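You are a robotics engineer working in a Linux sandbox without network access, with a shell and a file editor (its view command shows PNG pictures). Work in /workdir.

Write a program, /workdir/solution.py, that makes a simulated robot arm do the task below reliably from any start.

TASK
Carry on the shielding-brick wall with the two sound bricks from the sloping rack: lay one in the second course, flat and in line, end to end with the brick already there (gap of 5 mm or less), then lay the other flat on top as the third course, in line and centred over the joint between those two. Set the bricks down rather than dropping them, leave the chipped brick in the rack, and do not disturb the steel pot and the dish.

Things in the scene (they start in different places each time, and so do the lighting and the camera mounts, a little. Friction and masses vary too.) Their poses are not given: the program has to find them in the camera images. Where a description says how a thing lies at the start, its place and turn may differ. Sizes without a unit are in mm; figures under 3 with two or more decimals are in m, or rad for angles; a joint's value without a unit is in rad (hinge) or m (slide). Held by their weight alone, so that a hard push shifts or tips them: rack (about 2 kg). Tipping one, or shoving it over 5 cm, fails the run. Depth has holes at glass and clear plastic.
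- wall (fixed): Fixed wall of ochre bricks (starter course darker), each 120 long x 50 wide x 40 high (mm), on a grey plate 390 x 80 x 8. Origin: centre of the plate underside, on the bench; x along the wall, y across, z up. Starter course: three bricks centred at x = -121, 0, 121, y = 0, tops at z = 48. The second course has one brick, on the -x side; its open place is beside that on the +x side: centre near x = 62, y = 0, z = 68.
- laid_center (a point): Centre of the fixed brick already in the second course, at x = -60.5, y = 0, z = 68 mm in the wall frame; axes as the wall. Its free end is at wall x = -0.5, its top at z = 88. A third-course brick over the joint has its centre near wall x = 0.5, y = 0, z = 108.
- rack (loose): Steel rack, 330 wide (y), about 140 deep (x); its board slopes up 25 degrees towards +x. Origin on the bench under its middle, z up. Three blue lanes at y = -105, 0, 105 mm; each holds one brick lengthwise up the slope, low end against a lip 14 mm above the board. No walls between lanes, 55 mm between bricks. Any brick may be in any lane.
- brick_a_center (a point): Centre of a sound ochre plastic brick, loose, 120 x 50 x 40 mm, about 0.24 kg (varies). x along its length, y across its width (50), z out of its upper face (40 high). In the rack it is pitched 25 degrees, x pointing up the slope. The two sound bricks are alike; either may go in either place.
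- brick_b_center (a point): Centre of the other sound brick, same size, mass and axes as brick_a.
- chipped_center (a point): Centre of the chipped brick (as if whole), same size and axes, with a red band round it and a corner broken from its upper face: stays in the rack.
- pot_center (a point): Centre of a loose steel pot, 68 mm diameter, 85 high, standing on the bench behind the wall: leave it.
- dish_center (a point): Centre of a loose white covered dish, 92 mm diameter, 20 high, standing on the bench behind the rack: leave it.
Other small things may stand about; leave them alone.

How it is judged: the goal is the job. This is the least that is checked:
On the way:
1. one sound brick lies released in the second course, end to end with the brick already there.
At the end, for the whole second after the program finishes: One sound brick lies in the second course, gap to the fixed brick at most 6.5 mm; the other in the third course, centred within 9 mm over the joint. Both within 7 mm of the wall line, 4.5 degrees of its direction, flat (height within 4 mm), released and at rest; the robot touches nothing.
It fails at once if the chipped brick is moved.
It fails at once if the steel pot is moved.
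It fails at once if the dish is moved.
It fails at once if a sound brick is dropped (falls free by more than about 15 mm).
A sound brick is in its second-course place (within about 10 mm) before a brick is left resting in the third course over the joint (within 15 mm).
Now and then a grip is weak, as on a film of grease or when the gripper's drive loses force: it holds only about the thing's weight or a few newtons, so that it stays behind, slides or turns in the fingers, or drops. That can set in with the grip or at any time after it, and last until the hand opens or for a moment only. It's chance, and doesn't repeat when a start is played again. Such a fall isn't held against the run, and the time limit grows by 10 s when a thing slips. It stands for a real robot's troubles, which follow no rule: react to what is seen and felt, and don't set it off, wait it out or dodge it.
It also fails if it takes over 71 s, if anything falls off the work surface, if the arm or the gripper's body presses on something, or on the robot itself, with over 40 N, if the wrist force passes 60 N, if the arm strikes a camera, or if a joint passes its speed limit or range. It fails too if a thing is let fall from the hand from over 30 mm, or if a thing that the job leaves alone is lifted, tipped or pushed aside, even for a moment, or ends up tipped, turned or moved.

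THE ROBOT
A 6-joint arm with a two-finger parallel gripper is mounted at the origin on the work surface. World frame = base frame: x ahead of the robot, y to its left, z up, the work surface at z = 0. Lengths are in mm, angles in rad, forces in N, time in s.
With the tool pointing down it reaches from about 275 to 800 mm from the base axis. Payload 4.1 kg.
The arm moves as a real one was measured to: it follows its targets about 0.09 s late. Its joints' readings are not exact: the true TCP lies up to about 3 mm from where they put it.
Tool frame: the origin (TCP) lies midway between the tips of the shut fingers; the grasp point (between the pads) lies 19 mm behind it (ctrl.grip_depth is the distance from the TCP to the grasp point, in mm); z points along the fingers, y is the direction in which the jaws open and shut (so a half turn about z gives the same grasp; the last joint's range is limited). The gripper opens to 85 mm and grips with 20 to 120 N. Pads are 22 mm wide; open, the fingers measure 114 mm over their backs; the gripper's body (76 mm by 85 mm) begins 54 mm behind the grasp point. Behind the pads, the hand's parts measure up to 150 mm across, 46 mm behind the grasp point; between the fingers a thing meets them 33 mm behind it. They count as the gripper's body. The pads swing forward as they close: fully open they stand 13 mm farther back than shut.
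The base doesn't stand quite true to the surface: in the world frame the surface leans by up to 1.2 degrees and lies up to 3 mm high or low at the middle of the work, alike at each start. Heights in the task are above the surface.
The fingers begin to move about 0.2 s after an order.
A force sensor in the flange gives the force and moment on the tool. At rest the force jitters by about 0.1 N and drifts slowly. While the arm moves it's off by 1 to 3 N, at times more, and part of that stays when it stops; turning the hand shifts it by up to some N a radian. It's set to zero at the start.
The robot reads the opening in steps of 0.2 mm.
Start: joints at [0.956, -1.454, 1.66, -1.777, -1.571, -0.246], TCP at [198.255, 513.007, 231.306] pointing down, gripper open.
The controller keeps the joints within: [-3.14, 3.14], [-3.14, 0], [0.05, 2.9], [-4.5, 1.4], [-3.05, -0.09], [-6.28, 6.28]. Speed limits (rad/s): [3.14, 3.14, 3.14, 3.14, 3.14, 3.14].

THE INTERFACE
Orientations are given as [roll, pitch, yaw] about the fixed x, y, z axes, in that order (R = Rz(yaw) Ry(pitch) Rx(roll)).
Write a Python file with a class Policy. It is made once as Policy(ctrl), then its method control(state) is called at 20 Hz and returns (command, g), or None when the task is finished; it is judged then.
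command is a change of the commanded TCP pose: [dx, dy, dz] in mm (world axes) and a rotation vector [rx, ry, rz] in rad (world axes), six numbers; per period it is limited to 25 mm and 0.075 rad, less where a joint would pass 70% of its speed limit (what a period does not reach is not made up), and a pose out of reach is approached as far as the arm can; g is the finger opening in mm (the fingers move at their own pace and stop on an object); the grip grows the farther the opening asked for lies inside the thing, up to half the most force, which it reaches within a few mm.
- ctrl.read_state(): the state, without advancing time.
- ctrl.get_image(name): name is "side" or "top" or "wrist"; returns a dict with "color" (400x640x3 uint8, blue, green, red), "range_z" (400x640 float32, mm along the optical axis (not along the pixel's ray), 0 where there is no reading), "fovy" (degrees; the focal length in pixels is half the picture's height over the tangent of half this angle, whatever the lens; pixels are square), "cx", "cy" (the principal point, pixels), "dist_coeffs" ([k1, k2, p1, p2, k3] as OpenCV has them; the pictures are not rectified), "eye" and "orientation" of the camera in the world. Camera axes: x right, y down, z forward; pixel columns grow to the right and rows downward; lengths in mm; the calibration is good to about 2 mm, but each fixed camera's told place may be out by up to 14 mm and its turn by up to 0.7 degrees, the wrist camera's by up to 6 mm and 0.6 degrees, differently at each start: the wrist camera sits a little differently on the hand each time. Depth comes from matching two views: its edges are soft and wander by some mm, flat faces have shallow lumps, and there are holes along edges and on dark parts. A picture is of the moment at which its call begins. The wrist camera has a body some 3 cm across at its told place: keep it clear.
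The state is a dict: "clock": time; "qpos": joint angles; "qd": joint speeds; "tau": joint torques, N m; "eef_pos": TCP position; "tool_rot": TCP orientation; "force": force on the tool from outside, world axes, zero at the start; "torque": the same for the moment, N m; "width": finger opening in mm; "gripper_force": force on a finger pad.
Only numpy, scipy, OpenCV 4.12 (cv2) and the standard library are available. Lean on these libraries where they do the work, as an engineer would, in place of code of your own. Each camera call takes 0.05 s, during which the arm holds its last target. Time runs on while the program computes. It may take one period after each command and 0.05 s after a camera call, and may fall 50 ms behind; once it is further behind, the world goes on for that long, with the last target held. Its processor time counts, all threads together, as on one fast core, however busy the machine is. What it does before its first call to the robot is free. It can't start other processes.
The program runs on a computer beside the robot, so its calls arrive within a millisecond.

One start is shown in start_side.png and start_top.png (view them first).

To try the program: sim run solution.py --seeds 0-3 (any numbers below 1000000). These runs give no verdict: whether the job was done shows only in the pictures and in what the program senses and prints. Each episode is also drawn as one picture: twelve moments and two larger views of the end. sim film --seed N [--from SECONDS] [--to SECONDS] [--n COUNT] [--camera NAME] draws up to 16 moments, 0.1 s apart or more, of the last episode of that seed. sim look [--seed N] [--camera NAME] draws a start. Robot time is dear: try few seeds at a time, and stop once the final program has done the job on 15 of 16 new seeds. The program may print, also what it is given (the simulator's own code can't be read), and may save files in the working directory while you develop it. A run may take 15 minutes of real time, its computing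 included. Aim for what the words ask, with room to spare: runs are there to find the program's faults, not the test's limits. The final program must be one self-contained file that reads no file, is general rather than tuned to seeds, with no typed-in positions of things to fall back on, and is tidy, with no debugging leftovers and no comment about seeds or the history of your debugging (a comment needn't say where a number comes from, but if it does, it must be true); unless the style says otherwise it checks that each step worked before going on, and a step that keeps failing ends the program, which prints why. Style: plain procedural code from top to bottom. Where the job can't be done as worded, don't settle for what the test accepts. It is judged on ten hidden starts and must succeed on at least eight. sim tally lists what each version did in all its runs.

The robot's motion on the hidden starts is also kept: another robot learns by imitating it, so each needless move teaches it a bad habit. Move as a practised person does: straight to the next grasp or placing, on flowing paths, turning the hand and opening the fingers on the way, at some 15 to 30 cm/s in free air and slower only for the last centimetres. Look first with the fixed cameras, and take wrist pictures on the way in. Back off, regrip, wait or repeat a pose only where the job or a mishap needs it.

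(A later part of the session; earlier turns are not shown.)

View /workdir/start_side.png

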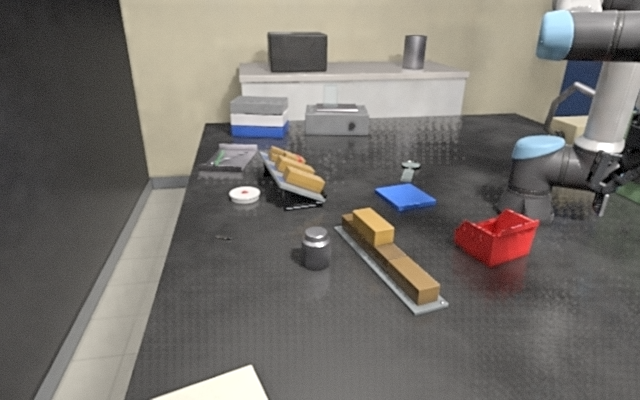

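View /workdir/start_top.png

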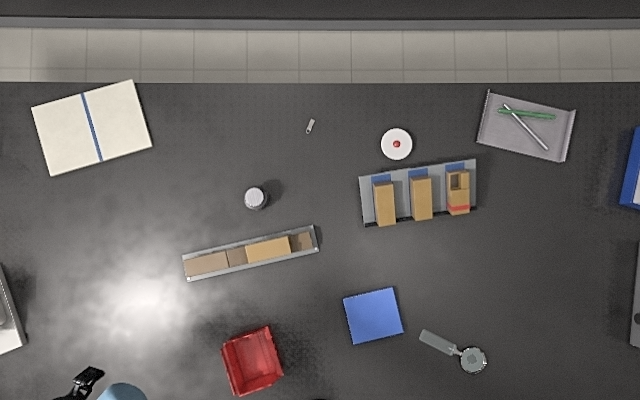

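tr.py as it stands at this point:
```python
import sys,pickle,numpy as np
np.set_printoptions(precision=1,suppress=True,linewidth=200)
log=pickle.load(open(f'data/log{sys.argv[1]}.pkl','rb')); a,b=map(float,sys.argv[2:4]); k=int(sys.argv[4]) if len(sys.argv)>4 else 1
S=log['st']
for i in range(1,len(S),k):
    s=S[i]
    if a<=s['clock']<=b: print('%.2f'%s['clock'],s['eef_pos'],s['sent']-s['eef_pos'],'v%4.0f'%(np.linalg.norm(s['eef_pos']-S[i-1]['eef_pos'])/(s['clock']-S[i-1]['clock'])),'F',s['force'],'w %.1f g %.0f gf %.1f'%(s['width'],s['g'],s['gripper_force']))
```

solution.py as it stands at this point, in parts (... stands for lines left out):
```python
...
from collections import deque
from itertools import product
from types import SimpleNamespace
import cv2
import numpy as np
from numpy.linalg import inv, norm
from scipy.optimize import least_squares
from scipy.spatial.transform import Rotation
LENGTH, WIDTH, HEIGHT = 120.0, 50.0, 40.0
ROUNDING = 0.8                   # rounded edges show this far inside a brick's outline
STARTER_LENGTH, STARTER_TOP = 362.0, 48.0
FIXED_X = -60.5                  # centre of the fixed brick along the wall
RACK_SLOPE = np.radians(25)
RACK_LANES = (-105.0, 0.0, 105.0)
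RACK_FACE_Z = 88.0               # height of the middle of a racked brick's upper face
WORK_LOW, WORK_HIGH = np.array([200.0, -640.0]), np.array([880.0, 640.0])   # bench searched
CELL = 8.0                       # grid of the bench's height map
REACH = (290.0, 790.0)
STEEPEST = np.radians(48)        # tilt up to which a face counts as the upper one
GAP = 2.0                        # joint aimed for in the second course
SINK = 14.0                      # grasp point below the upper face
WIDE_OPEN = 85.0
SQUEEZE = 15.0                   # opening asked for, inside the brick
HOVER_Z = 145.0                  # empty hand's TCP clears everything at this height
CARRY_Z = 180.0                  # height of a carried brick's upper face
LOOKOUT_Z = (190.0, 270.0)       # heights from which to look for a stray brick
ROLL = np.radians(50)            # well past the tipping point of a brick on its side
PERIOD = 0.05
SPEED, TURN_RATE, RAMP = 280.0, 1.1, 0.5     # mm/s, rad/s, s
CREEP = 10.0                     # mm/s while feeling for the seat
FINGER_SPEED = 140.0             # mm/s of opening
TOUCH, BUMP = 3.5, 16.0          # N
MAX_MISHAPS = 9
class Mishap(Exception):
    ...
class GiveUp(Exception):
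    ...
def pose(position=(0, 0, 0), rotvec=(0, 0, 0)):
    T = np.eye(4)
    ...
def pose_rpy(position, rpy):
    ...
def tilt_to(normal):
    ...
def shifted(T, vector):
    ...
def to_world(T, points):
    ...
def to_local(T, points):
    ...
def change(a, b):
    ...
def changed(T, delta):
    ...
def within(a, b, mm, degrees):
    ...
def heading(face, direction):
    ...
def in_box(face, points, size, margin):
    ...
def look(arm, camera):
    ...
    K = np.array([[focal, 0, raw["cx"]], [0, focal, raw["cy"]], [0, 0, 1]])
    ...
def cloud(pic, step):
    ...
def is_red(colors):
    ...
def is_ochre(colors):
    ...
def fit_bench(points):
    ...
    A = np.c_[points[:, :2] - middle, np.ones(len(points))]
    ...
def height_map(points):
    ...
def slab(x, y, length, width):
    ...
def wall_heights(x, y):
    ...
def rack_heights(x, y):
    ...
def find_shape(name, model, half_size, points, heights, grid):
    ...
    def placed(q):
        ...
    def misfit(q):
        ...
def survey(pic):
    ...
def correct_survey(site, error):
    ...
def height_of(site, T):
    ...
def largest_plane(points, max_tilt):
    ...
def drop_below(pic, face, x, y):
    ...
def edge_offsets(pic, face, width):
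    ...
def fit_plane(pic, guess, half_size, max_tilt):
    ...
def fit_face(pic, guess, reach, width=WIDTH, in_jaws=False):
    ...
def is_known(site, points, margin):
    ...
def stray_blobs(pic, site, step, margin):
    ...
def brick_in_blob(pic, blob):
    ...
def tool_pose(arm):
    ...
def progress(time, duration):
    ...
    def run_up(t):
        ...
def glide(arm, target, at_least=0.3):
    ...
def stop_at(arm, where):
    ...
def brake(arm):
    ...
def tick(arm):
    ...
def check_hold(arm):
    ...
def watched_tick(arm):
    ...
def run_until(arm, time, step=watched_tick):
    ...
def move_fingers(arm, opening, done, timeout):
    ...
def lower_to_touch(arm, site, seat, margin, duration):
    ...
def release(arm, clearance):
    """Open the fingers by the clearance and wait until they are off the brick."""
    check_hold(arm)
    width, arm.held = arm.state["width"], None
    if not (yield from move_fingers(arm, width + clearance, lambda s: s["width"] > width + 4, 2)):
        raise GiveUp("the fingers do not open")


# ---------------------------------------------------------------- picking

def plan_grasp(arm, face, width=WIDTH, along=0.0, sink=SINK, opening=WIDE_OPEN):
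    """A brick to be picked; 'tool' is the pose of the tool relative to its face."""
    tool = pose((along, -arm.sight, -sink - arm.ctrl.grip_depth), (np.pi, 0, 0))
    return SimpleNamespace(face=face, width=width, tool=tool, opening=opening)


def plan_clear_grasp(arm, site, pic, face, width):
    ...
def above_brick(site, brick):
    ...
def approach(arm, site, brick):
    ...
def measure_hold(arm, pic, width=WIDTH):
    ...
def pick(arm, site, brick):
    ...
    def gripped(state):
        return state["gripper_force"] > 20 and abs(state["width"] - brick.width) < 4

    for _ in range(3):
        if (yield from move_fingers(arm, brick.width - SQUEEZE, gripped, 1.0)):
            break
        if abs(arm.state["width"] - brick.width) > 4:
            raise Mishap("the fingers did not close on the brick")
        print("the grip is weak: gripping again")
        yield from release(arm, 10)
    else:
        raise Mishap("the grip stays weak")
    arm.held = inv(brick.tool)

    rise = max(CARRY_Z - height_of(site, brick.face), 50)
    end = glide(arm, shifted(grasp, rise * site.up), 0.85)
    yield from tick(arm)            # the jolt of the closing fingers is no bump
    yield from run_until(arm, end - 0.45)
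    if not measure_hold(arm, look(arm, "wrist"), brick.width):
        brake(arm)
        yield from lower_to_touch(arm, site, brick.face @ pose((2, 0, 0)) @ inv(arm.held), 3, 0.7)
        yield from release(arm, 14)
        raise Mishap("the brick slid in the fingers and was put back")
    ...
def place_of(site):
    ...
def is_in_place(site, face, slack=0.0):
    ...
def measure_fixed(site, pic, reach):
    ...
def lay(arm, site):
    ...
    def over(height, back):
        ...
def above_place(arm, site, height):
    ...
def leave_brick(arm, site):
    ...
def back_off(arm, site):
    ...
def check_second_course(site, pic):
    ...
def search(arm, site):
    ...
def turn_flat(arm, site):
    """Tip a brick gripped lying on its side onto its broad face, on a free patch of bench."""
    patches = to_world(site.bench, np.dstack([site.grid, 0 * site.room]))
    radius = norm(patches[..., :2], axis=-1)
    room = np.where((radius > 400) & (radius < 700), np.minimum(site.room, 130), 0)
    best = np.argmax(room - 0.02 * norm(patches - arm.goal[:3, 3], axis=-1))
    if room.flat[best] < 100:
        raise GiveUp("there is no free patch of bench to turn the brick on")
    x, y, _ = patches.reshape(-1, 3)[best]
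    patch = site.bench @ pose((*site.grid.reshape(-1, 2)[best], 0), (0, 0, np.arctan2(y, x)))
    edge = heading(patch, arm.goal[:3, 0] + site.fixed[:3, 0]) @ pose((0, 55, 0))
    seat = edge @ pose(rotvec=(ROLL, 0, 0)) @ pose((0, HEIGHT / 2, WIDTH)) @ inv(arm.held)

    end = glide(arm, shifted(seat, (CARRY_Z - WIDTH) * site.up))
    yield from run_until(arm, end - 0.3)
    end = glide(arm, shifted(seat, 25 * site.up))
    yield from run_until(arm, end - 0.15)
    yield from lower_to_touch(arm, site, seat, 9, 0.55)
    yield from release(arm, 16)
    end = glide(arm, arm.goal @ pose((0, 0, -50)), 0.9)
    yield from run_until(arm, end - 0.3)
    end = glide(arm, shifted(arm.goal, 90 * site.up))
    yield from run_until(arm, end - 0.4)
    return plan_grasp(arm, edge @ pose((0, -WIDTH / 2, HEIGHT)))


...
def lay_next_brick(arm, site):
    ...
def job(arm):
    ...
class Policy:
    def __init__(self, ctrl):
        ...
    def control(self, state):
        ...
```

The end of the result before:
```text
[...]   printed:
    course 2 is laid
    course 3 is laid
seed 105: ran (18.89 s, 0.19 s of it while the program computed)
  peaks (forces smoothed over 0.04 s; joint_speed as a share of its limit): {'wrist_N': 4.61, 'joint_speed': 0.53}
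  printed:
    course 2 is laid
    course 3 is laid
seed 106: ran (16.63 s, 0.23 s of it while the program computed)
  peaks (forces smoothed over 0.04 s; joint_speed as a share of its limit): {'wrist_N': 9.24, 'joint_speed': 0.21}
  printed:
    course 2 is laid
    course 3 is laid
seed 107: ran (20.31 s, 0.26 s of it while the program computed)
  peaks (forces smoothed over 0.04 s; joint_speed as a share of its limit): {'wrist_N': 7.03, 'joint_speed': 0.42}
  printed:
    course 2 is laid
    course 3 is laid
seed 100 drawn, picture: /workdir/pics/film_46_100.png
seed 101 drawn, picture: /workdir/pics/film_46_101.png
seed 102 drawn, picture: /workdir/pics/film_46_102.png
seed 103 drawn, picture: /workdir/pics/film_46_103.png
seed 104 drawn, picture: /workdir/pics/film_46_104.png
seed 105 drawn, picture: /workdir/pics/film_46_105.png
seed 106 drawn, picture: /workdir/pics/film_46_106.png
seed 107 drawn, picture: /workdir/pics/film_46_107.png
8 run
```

```bash
cd /workdir; sim run solution.py --seeds 108-115 | grep -v drawn; sim tally | tail -4; python3 - <<'E'
import cv2,glob,numpy as np
T=[]
for s in range(100,116):
    im=cv2.imread(sorted(glob.glob(f'pics/film_*_{s}.png'))[-1])
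    t=np.hstack([im[675:,180:480],cv2.resize(im[450:675,960:1160],(400,450)),cv2.resize(im[775:1050,700:1100],(654,450))]); t=cv2.resize(t,None,fx=.7,fy=.7,interpolation=cv2.INTER_AREA); cv2.putText(t,str(s),(5,40),0,.8,(0,255,0),2); T.append(t)
for k in (0,1): cv2.imwrite(f'pics/end{k}.png',np.vstack([np.hstack(T[8*k+i:8*k+i+2]) for i in range(0,8,2)]))
E
```

View /workdir/pics/end0.png

View /workdir/pics/end1.png

```text
seed 108: ran (19.29 s, 0.24 s of it while the program computed)
  peaks (forces smoothed over 0.04 s; joint_speed as a share of its limit): {'wrist_N': 6.18, 'joint_speed': 0.55}
  printed:
    course 2 is laid
    course 3 is laid
seed 109: ran (17.81 s, 0.31 s of it while the program computed)
  peaks (forces smoothed over 0.04 s; joint_speed as a share of its limit): {'wrist_N': 7.53, 'joint_speed': 0.22}
  printed:
    course 2 is laid
    course 3 is laid
seed 110: ran (17.36 s, 0.31 s of it while the program computed)
  peaks (forces smoothed over 0.04 s; joint_speed as a share of its limit): {'wrist_N': 8.93, 'joint_speed': 0.25}
  printed:
    course 2 is laid
    course 3 is laid
seed 111: ran (19.6 s, 0.3 s of it while the program computed)
  peaks (forces smoothed over 0.04 s; joint_speed as a share of its limit): {'wrist_N': 5.63, 'joint_speed': 0.53}
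  printed:
    course 2 is laid
    course 3 is laid
seed 112: ran (20.09 s, 0.19 s of it while the program computed)
  peaks (forces smoothed over 0.04 s; joint_speed as a share of its limit): {'wrist_N': 6.82, 'joint_speed': 0.4}
  printed:
    course 2 is laid
    course 3 is laid
seed 113: ran (19.42 s, 0.23 s of it while the program computed)
  peaks (forces smoothed over 0.04 s; joint_speed as a share of its limit): {'wrist_N': 10.7, 'joint_speed': 0.55}
  printed:
    course 2 is laid
    course 3 is laid
seed 114: ran (16.65 s, 0.2 s of it while the program computed)
  peaks (forces smoothed over 0.04 s; joint_speed as a share of its limit): {'wrist_N': 11.15, 'joint_speed': 0.21}
  printed:
    course 2 is laid
    course 3 is laid
seed 115: ran (17.95 s, 0.25 s of it while the program computed)
  peaks (forces smoothed over 0.04 s; joint_speed as a share of its limit): {'wrist_N': 8.51, 'joint_speed': 0.17}
  printed:
    course 2 is laid
    course 3 is laid
8 run
version 8, devd.py: 2 runs, on seeds 16,20; peak wrist force 13 N, highest fall 50 mm, largest shift of a thing to be left alone 8 mm
version 9, devt.py: 2 runs, on seeds 22-23; peak wrist force 12 N, highest fall 0 mm, largest shift of a thing to be left alone 1 mm
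version 10, devt.py: 1 runs, on seeds 24; peak wrist force 10 N, highest fall 21 mm, largest shift of a thing to be left alone 1 mm
version 11, solution.py as it stands: 16 runs, on seeds 100-115; peak wrist force 11 N, highest fall 0 mm, largest shift of a thing to be left alone 1 mm
```

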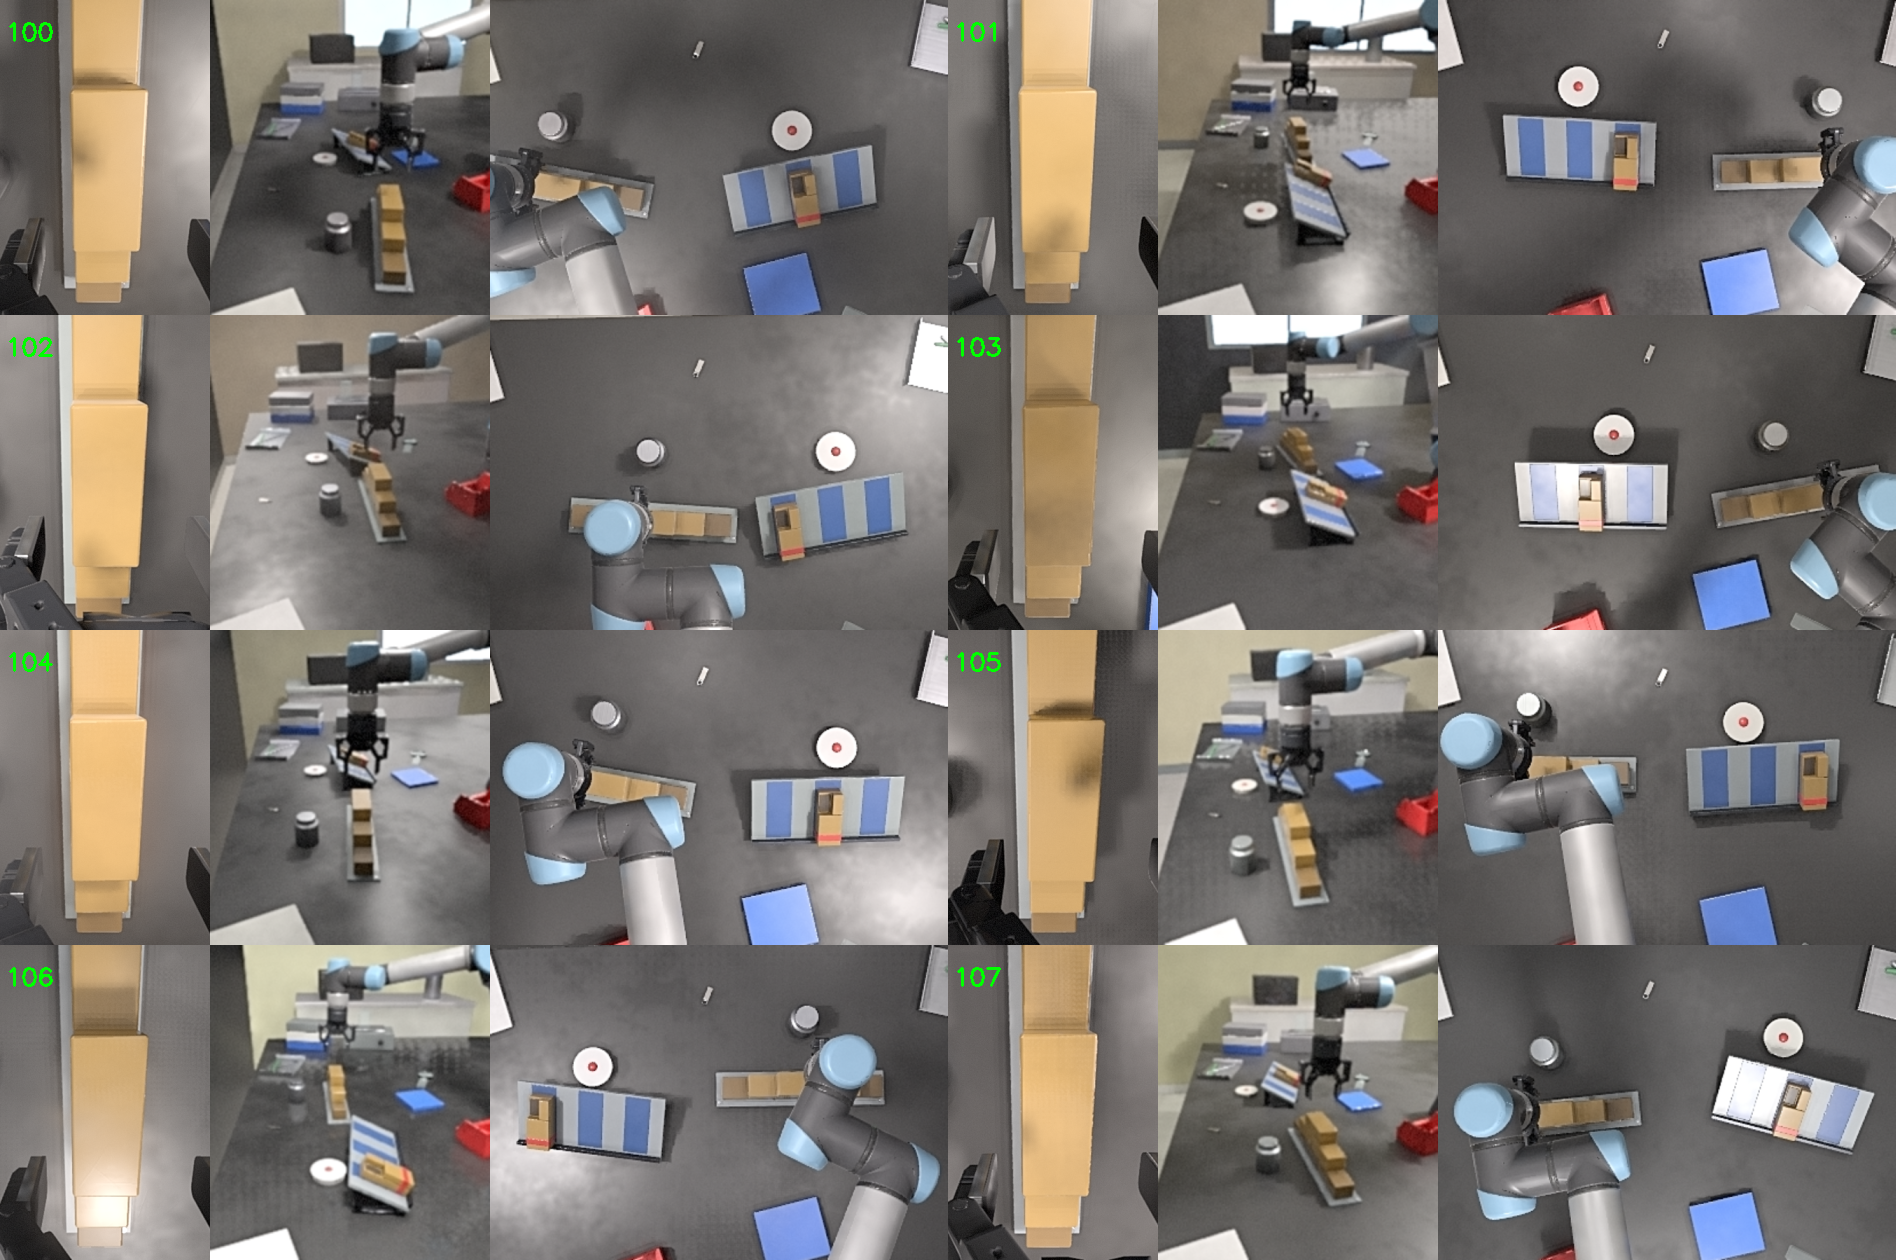

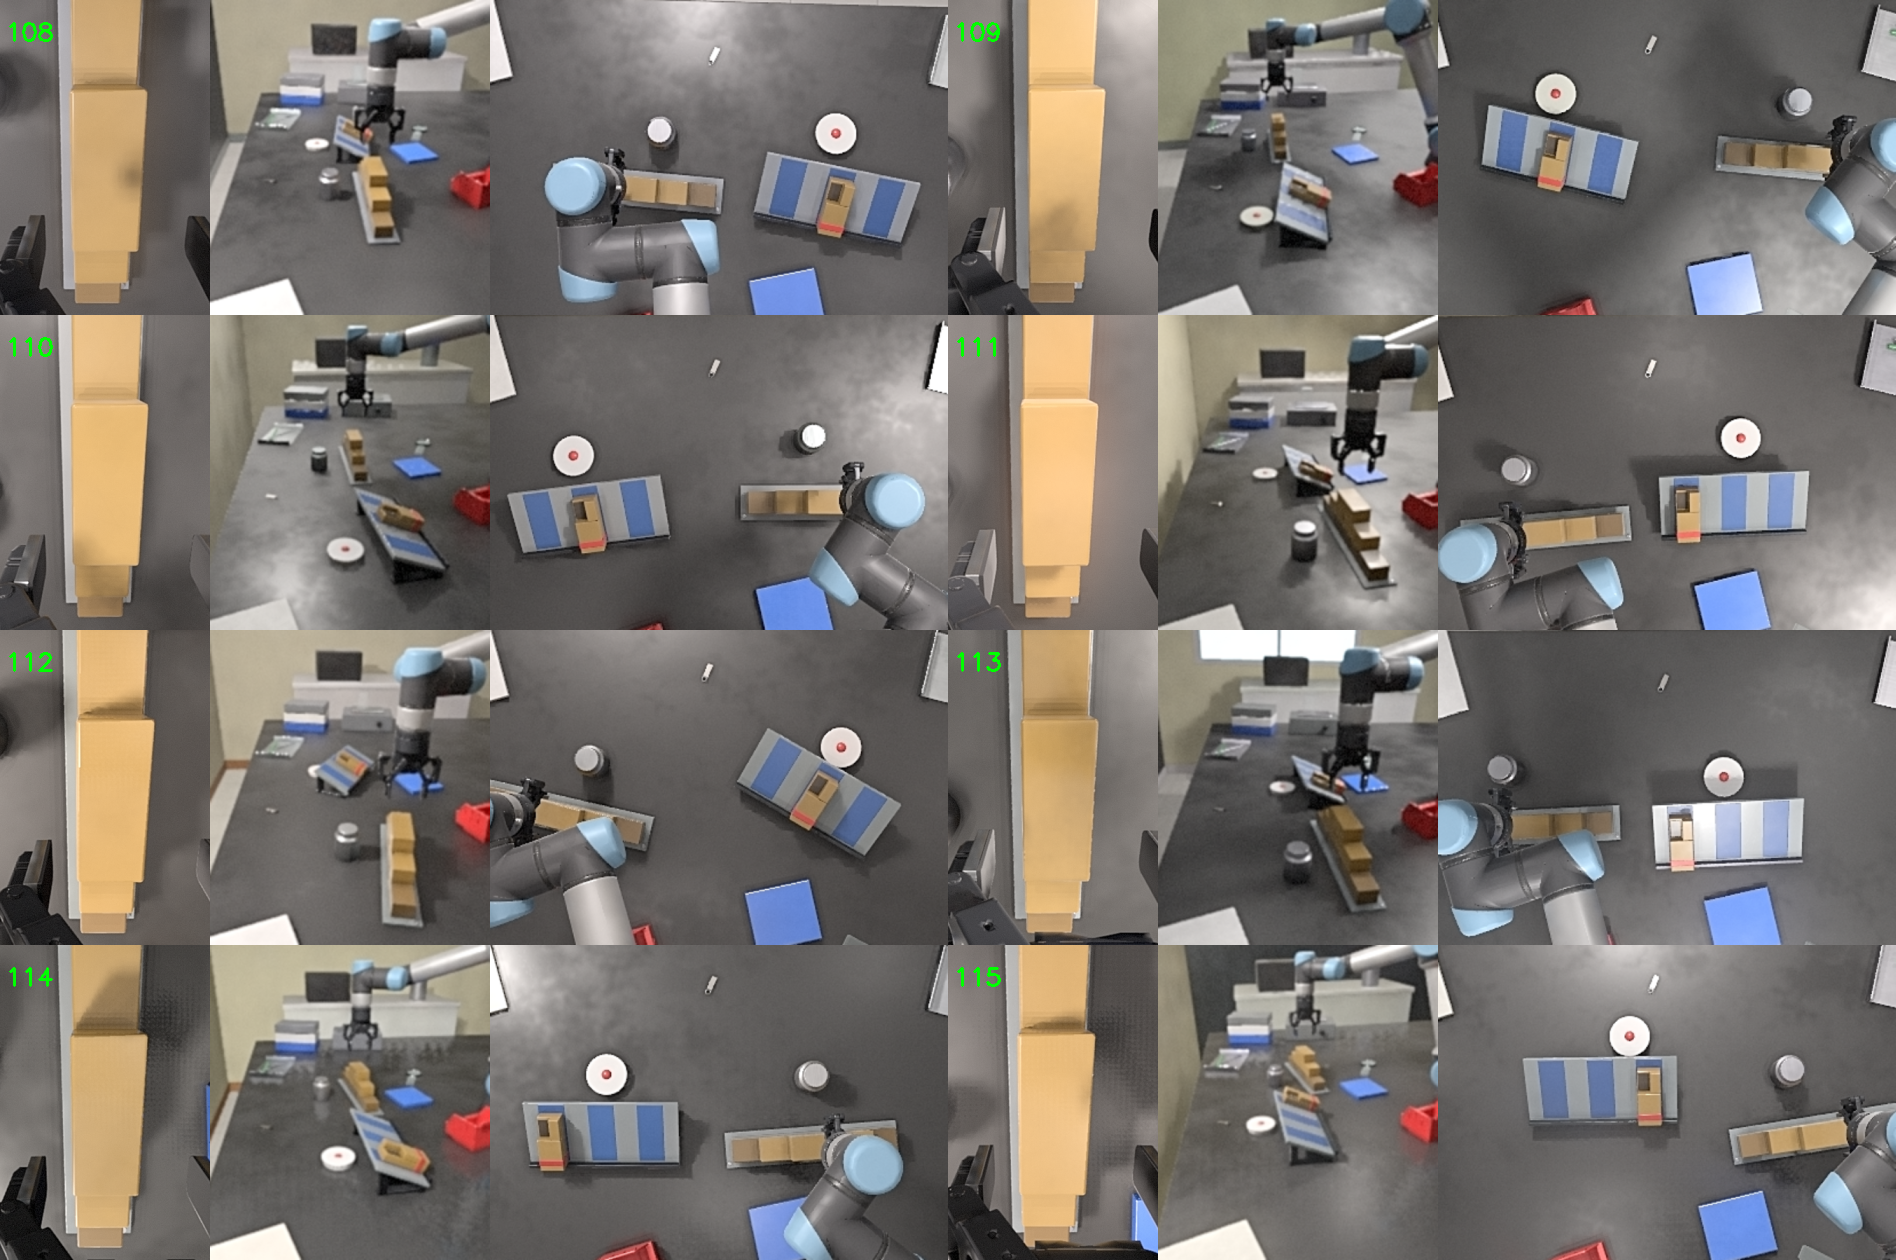

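```bash
cd /workdir; python3 tr.py 553197 3.3 4.15; sim tally | sed -n 7,8p; python3 - <<'E'
s=open('solution.py').read()
def rep(a,b,n=1):
    global s
    assert s.count(a)==n,a
    s=s.replace(a,b)
rep('''# ---------------------------------------------------------------- picking
''','''def put_down(arm, site, seat, margin, clearance):
    """Lower the brick to a seat known to within the margin and let go, if it got there."""
    yield from lower_to_touch(arm, site, seat, margin, 0.6)
    if (tool_pose(arm) - seat)[:3, 3] @ site.up > margin + 1:
        raise Mishap("the brick seemed to touch too early")
    yield from release(arm, clearance)


# ---------------------------------------------------------------- picking
''')
rep('''        yield from lower_to_touch(arm, site, brick.face @ pose((2, 0, 0)) @ inv(arm.held), 3, 0.7)
        yield from release(arm, 14)
''','''        yield from run_until(arm, arm.time + 0.3)       # the jolt of braking would pass for a touch
        yield from put_down(arm, site, brick.face @ pose((2, 0, 0)) @ inv(arm.held), 3, 14)
''')
rep('''    yield from lower_to_touch(arm, site, seat, 9, 0.55)
    yield from release(arm, 16)
''','''    yield from put_down(arm, site, seat, 9, 16)
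''')
open('solution.py','w').write(s)
E
cat > pb.py <<'E'

_mh = measure_hold; _N = [0]
def measure_hold(*a):
    _N[0] += 1
    return _mh(*a) and _N[0] != 1
E
cat solution.py hook.py pb.py > devt.py; sim run devt.py --seeds 24; sim tally | tail -2; python3 tr.py 553197 3.5 5.4 2
cat > drop13.py <<'E'

_M = dict(t=None)
def meddle(arm, r):
    if r is None: return r
    if _M['t'] is None and arm.held is not None:
        _M['t'] = arm.time + 1.3 + (int(abs(_LOG['pics'][0][1]['eye'][0]) * 1000) % 7) * 0.12
    if _M['t'] is not None and _M['t'] <= arm.time < _M['t'] + 0.2: return r[0], 53
    return r
_tf = turn_flat
def turn_flat(*a):
    print('   turning flat'); return (yield from _tf(*a))
E
cat solution.py hook.py drop13.py > devd.py; sim run devd.py --seeds 13;  sim tally | tail -2
```

```text
3.33 [598.5 266.5  58.7] [-0.2  0.  -0.2] v   1 F [2.4 2.2 0.2] w 49.1 g 35 gf 64.4
3.38 [598.5 266.5  58.7] [-0.2  0.1  0.6] v   1 F [ 3.1  2.2 -1.6] w 49.1 g 35 gf 64.4
3.43 [598.4 266.5  59. ] [-0.1  0.1  2.3] v   7 F [ 2.4  1.9 -3.2] w 49.1 g 35 gf 64.4
3.48 [598.1 266.5  60.2] [0.2 0.2 4.9] v  23 F [-0.   1.8 -4.6] w 49.1 g 35 gf 64.3
3.53 [598.  266.5  62.8] [0.4 0.2 7.9] v  52 F [-0.   0.5 -4.6] w 49.1 g 35 gf 64.3
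3.58 [598.  266.6  67.3] [ 0.5  0.3 10.8] v  90 F [ 0.2  1.6 -4.5] w 49.1 g 35 gf 64.3
3.63 [598.1 266.7  73.6] [ 0.5  0.3 13.4] v 126 F [ 0.1  1.3 -4.5] w 49.1 g 35 gf 64.3
3.68 [598.2 266.8  81.6] [ 0.5  0.3 15.4] v 160 F [-0.1  2.5 -3.9] w 49.1 g 35 gf 64.3
3.78 [598.9 267.2  95.6] [-0.3 -0.1  1.3] v 140 F [ 0.4  1.3 -0.5] w 49.1 g 35 gf 64.3
3.83 [598.9 267.2  96.7] [ 0.1  0.  -1.2] v  24 F [ 0.2  1.6 -2.3] w 49.1 g 35 gf 64.3
3.88 [598.8 267.2  96.2] [ 0.1 -0.  -0.7] v  10 F [ 0.4  1.6 -3.1] w 49.1 g 63 gf 64.3
3.93 [598.7 267.2  95.5] [0.2 0.  0. ] v  14 F [ 0.3  1.6 -3.3] w 49.1 g 63 gf 64.3
3.98 [598.7 267.2  95.3] [0.2 0.  0.3] v   5 F [ 0.3  1.6 -3.4] w 49.1 g 63 gf 64.3
4.03 [598.7 267.2  95.2] [0.2 0.  0.3] v   1 F [ 0.6  1.5 -3.1] w 49.1 g 63 gf 64.3
4.08 [598.9 267.2  95.4] [0.1 0.  0.2] v   4 F [ 0.4  1.5 -0.9] w 55.1 g 63 gf 0.0
4.13 [598.9 267.2  95.5] [0.  0.  0.2] v   3 F [ 0.1  1.5 -0.6] w 62.1 g 64 gf 0.0
version 7, devd.py: 6 runs, on seeds 16-21; peak wrist force 60 N, highest fall 101 mm, largest shift of a thing to be left alone 17 mm
version 8, devd.py: 2 runs, on seeds 16,20; peak wrist force 13 N, highest fall 50 mm, largest shift of a thing to be left alone 8 mm
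seed 24: ran (22.12 s, 0.22 s of it while the program computed)
  peaks (forces smoothed over 0.04 s; joint_speed as a share of its limit): {'wrist_N': 12.91, 'joint_speed': 0.24}
  printed:
    at 5.2 s: the brick slid in the fingers and was put back
       place 0 0.0 [-493.9   53.4    0.6   19.5   20.1  -85.7] False
       place 0 0.0 [ 0.1  0.1  0.1 -0.   0.2  0. ] True
       place 0 0.7 [ 0.6  0.2  0.6 -0.1  0.1 -0.1] True
    course 2 is laid
       place 1 0.0 [ 0.1 -0.1 -0.3 -0.1  0.1  0. ] True
       place 1 0.7 [ 0.9 -0.2  0.3 -0.2  0.1  0.3] True
    course 3 is laid
    log 553197 clock 20.8167 weak ticks 0
seed 24 drawn, picture: /workdir/pics/film_55_24.png
1 run
version 12, devt.py: 1 runs, on seeds 24; peak wrist force 13 N, highest fall 0 mm, largest shift of a thing to be left alone 1 mm
The program as it stands hasn't run.
3.57 [597.9 266.7  73.5] [ 0.5  0.3 13.4] v 126 F [-0.3  0.5 -4.7] w 49.1 g 35 gf 64.3
3.72 [598.8 267.2  95.5] [-0.3 -0.1  1.4] v 140 F [ 0.3  1.8 -0.8] w 49.1 g 35 gf 64.3
3.82 [598.5 267.2  96.8] [ 0. -0.  0.] v   4 F [-0.3  1.9 -2.9] w 49.1 g 35 gf 64.3
3.92 [598.4 267.1  96.6] [0.2 0.  0.2] v   2 F [ 0.   1.5 -3.1] w 49.1 g 35 gf 64.3
4.02 [598.3 267.1  96.5] [0.2 0.  0.2] v   1 F [ 0.1  1.8 -3.1] w 49.1 g 35 gf 64.3
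4.12 [598.5 267.   95.9] [ 0.2 -0.3 -2.1] v  10 F [ 0.   1.6 -2.4] w 49.1 g 35 gf 64.3
4.22 [598.7 266.4  91.7] [ 0.4 -0.9 -6.2] v  56 F [-0.3  1.  -2.2] w 49.1 g 35 gf 64.3
4.32 [599.2 265.2  82.9] [ 0.5 -1.2 -8.3] v 100 F [-0.5  1.5 -1.9] w 49.1 g 35 gf 64.3
4.42 [599.7 263.6  72.4] [ 0.6 -0.9 -6.2] v 103 F [-0.3  1.4 -3.5] w 49.1 g 35 gf 64.3
4.52 [600.1 262.6  65.1] [ 0.4 -0.3 -2.6] v  59 F [ 0.6  0.9 -3.1] w 49.1 g 35 gf 64.3
4.62 [600.1 262.3  61.9] [ 0.3  0.  -0.5] v  23 F [ 0.1  1.1 -3.4] w 49.1 g 35 gf 64.3
4.72 [600.2 262.2  60.8] [ 0.2  0.1 -0.4] v  10 F [-0.1  1.4 -3. ] w 49.1 g 35 gf 64.3
4.82 [600.2 262.2  59.9] [ 0.2  0.  -0.4] v   9 F [ 0.   1.  -2.6] w 49.1 g 35 gf 64.3
4.92 [600.3 262.2  59.3] [-0.1 -0.   0.1] v   3 F [-5.3 -0.3  6.4] w 49.1 g 35 gf 65.6
5.02 [600.2 262.2  59.4] [ 0. -0.  0.] v   2 F [-0.3  1.8  0.4] w 49.1 g 63 gf 64.5
5.12 [600.2 262.2  59.3] [ 0. -0.  0.] v   0 F [-0.5  2.   0.2] w 49.1 g 63 gf 64.5
5.22 [600.2 262.2  59.4] [ 0.  -0.   0.1] v   1 F [-0.1  2.2  0.2] w 62.1 g 64 gf 0.0
5.32 [600.1 262.3  60. ] [0.1 0.  2.5] v  11 F [ 0.4  1.5 -0.6] w 63.1 g 64 gf 0.0
seed 13: ran (22.07 s, 0.28 s of it while the program computed)
  peaks (forces smoothed over 0.04 s; joint_speed as a share of its limit): {'wrist_N': 13.43, 'joint_speed': 0.31}
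  printed:
       fit 3 5.83 (24, 8, 30) None
    at 5.8 s: the brick is not to be seen in the hand
    at 6.6 s: the brick slipped out of the fingers
       place 0 0.0 [-11.5 -98.7 -46.5  -1.2  -0.8  -9. ] False
       place 0 0.0 [ 0.   0.1  0.3 -0.2  0.1 -0. ] True
       place 0 0.7 [ 0.1 -1.1  0.2  0.1  0.   0.1] True
    course 2 is laid
       place 1 0.0 [0.1 0.2 0.1 0.  0.1 0. ] True
       place 1 0.7 [ 0.1 -1.1 -0.   0.1  0.   0.3] True
    course 3 is laid
    log 570007 clock 20.775 weak ticks 19
seed 13 drawn, picture: /workdir/pics/film_56_13.png
1 run
version 13, devd.py: 1 runs, on seeds 13; peak wrist force 13 N, highest fall 62 mm, largest shift of a thing to be left alone 1 mm
The program as it stands hasn't run.
```

```bash
cd /workdir; cat > side.py <<'E'

_lay = lay; _N = [0]
def lay(arm, site):
    _N[0] += 1
    if _N[0] > 1: return (yield from _lay(arm, site))
    global HEIGHT, WIDTH, ROLL
    HEIGHT, WIDTH, ROLL = 50.0, 40.0, np.radians(58)      # the same roll, the other way: flat -> on its side
    try: yield from _tf(arm, site)
    finally: HEIGHT, WIDTH, ROLL = 40.0, 50.0, np.radians(50)
    yield from run_until(arm, arm.time + 0.5)
    yield from run_until(arm, glide(arm, pose_rpy((*arm.goal[:2, 3], 190), (np.pi, 0, np.arctan2(arm.goal[1, 0], arm.goal[0, 0])))))
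    raise Mishap('test: left on its side')
_tf = turn_flat
def turn_flat(*a):
    print('   turning flat'); return (yield from _tf(*a))
_pick = pick
def pick(arm, site, brick):
    if _N[0] == 0: brick.tool = plan_grasp(arm, None, sink=0).tool
    yield from _pick(arm, site, brick)
E
cat solution.py hook.py side.py > devt.py; sim run devt.py --seeds 25; sim tally | tail -2
```

```text
seed 25: ran (35.45 s, 0.25 s of it while the program computed)
  peaks (forces smoothed over 0.04 s; joint_speed as a share of its limit): {'wrist_N': 10.69, 'joint_speed': 0.51}
  printed:
    at 11.6 s: test: left on its side
       turning flat
       place 0 0.0 [-0.   0.2  0.4  0.1  0.3 -0. ] True
       place 0 0.7 [ 0.6 -0.3  0.5  0.2  0.3  0.5] True
    course 2 is laid
       place 1 0.0 [ 0.   0.2  0.1 -0.1  0.3  0. ] True
       place 1 0.7 [ 0.4 -0.   0.2  0.2  0.2  0.3] True
    course 3 is laid
    log 540207 clock 34.15 weak ticks 0
seed 25 drawn, picture: /workdir/pics/film_57_25.png
1 run
version 14, devt.py: 1 runs, on seeds 25; peak wrist force 11 N, highest fall 1 mm, largest shift of a thing to be left alone 1 mm
The program as it stands hasn't run.
```

```bash
cd /workdir; sim run solution.py --seeds 200-215 | grep -v -e drawn -e printed: | sed 's/peaks (.*limit)://' | paste -sd' ' | sed 's/seed /\nseed /g' | tr -s ' '; sim tally | tail -1; python3 - <<'E'
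import cv2,glob,numpy as np
T=[]
for s in range(200,216):
    im=cv2.imread(sorted(glob.glob(f'pics/film_*_{s}.png'))[-1])
    t=np.hstack([im[675:,180:480],cv2.resize(im[450:675,960:1160],(400,450)),cv2.resize(im[775:1050,700:1100],(654,450))]); t=cv2.resize(t,None,fx=.55,fy=.55,interpolation=cv2.INTER_AREA); cv2.putText(t,str(s),(5,40),0,.8,(0,255,0),2); T.append(t)
cv2.imwrite('pics/end0.png',np.vstack([np.hstack(T[i:i+2]) for i in range(0,16,2)]))
E
grep -n -i -E "seed|debug|pickle|open\(" solution.py
```

View /workdir/pics/end0.png

```text

seed 200: ran (22.47 s, 0.23 s of it while the program computed) {'wrist_N': 11.05, 'joint_speed': 0.51} at 5.1 s: the brick slipped out of the fingers course 2 is laid course 3 is laid 
seed 201: ran (20.08 s, 0.23 s of it while the program computed) {'wrist_N': 6.25, 'joint_speed': 0.49} course 2 is laid course 3 is laid 
seed 202: ran (19.68 s, 0.23 s of it while the program computed) {'wrist_N': 7.66, 'joint_speed': 0.41} course 2 is laid course 3 is laid 
seed 203: ran (19.73 s, 0.23 s of it while the program computed) {'wrist_N': 6.36, 'joint_speed': 0.47} course 2 is laid course 3 is laid 
seed 204: ran (21.89 s, 0.24 s of it while the program computed) {'wrist_N': 9.69, 'joint_speed': 0.52} at 5.1 s: the brick slipped out of the fingers course 2 is laid course 3 is laid 
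seed 205: ran (19.12 s, 0.23 s of it while the program computed) {'wrist_N': 6.39, 'joint_speed': 0.52} course 2 is laid course 3 is laid 
seed 206: ran (22.35 s, 0.25 s of it while the program computed) {'wrist_N': 10.23, 'joint_speed': 0.54} at 5.5 s: the brick slipped out of the fingers course 2 is laid course 3 is laid 
seed 207: ran (19.28 s, 0.23 s of it while the program computed) {'wrist_N': 7.77, 'joint_speed': 0.57} course 2 is laid course 3 is laid 
seed 208: ran (19.8 s, 0.25 s of it while the program computed) {'wrist_N': 6.64, 'joint_speed': 0.51} course 2 is laid course 3 is laid 
seed 209: ran (17.98 s, 0.23 s of it while the program computed) {'wrist_N': 5.22, 'joint_speed': 0.26} course 2 is laid course 3 is laid 
seed 210: ran (16.42 s, 0.23 s of it while the program computed) {'wrist_N': 12.4, 'joint_speed': 0.21} course 2 is laid course 3 is laid 
seed 211: ran (19.15 s, 0.25 s of it while the program computed) {'wrist_N': 5.39, 'joint_speed': 0.51} course 2 is laid course 3 is laid 
seed 212: ran (19.92 s, 0.23 s of it while the program computed) {'wrist_N': 10.87, 'joint_speed': 0.2} course 2 is laid at 11.5 s: the brick slipped out of the fingers course 3 is laid 
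seed 213: ran (17.47 s, 0.23 s of it while the program computed) {'wrist_N': 5.59, 'joint_speed': 0.19} course 2 is laid course 3 is laid 
seed 214: ran (18.47 s, 0.22 s of it while the program computed) {'wrist_N': 8.01, 'joint_speed': 0.39} course 2 is laid course 3 is laid 
seed 215: ran (19.28 s, 0.23 s of it while the program computed) {'wrist_N': 7.36, 'joint_speed': 0.56} course 2 is laid course 3 is laid 16 run
version 15, solution.py as it stands: 16 runs, on seeds 200-215; peak wrist force 12 N, highest fall 0 mm, largest shift of a thing to be left alone 1 mm
```

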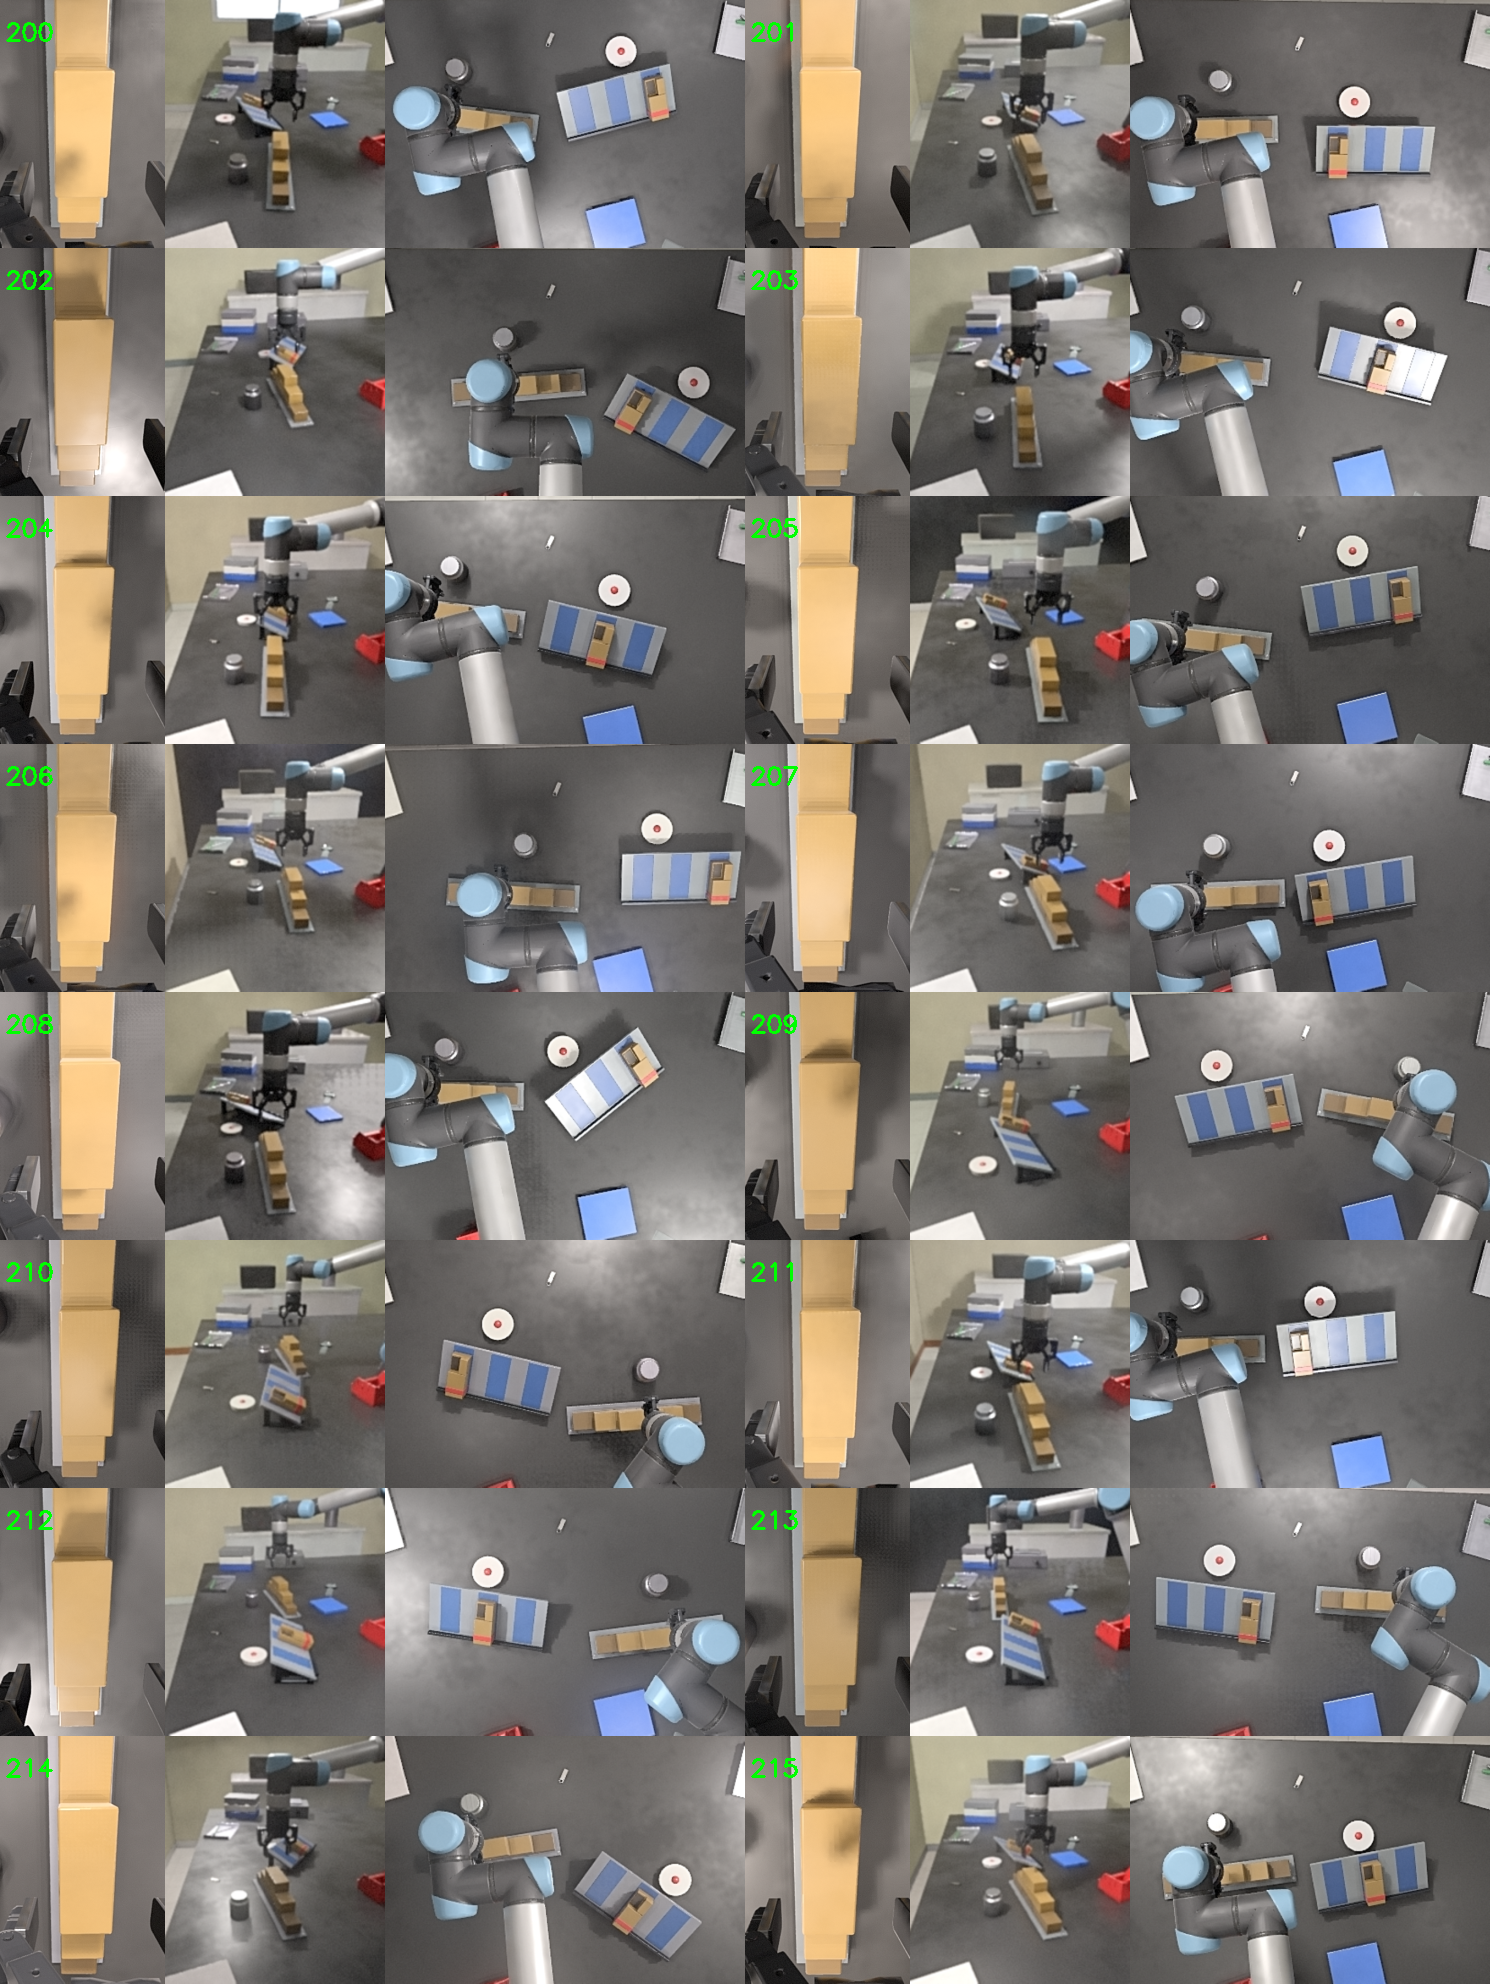

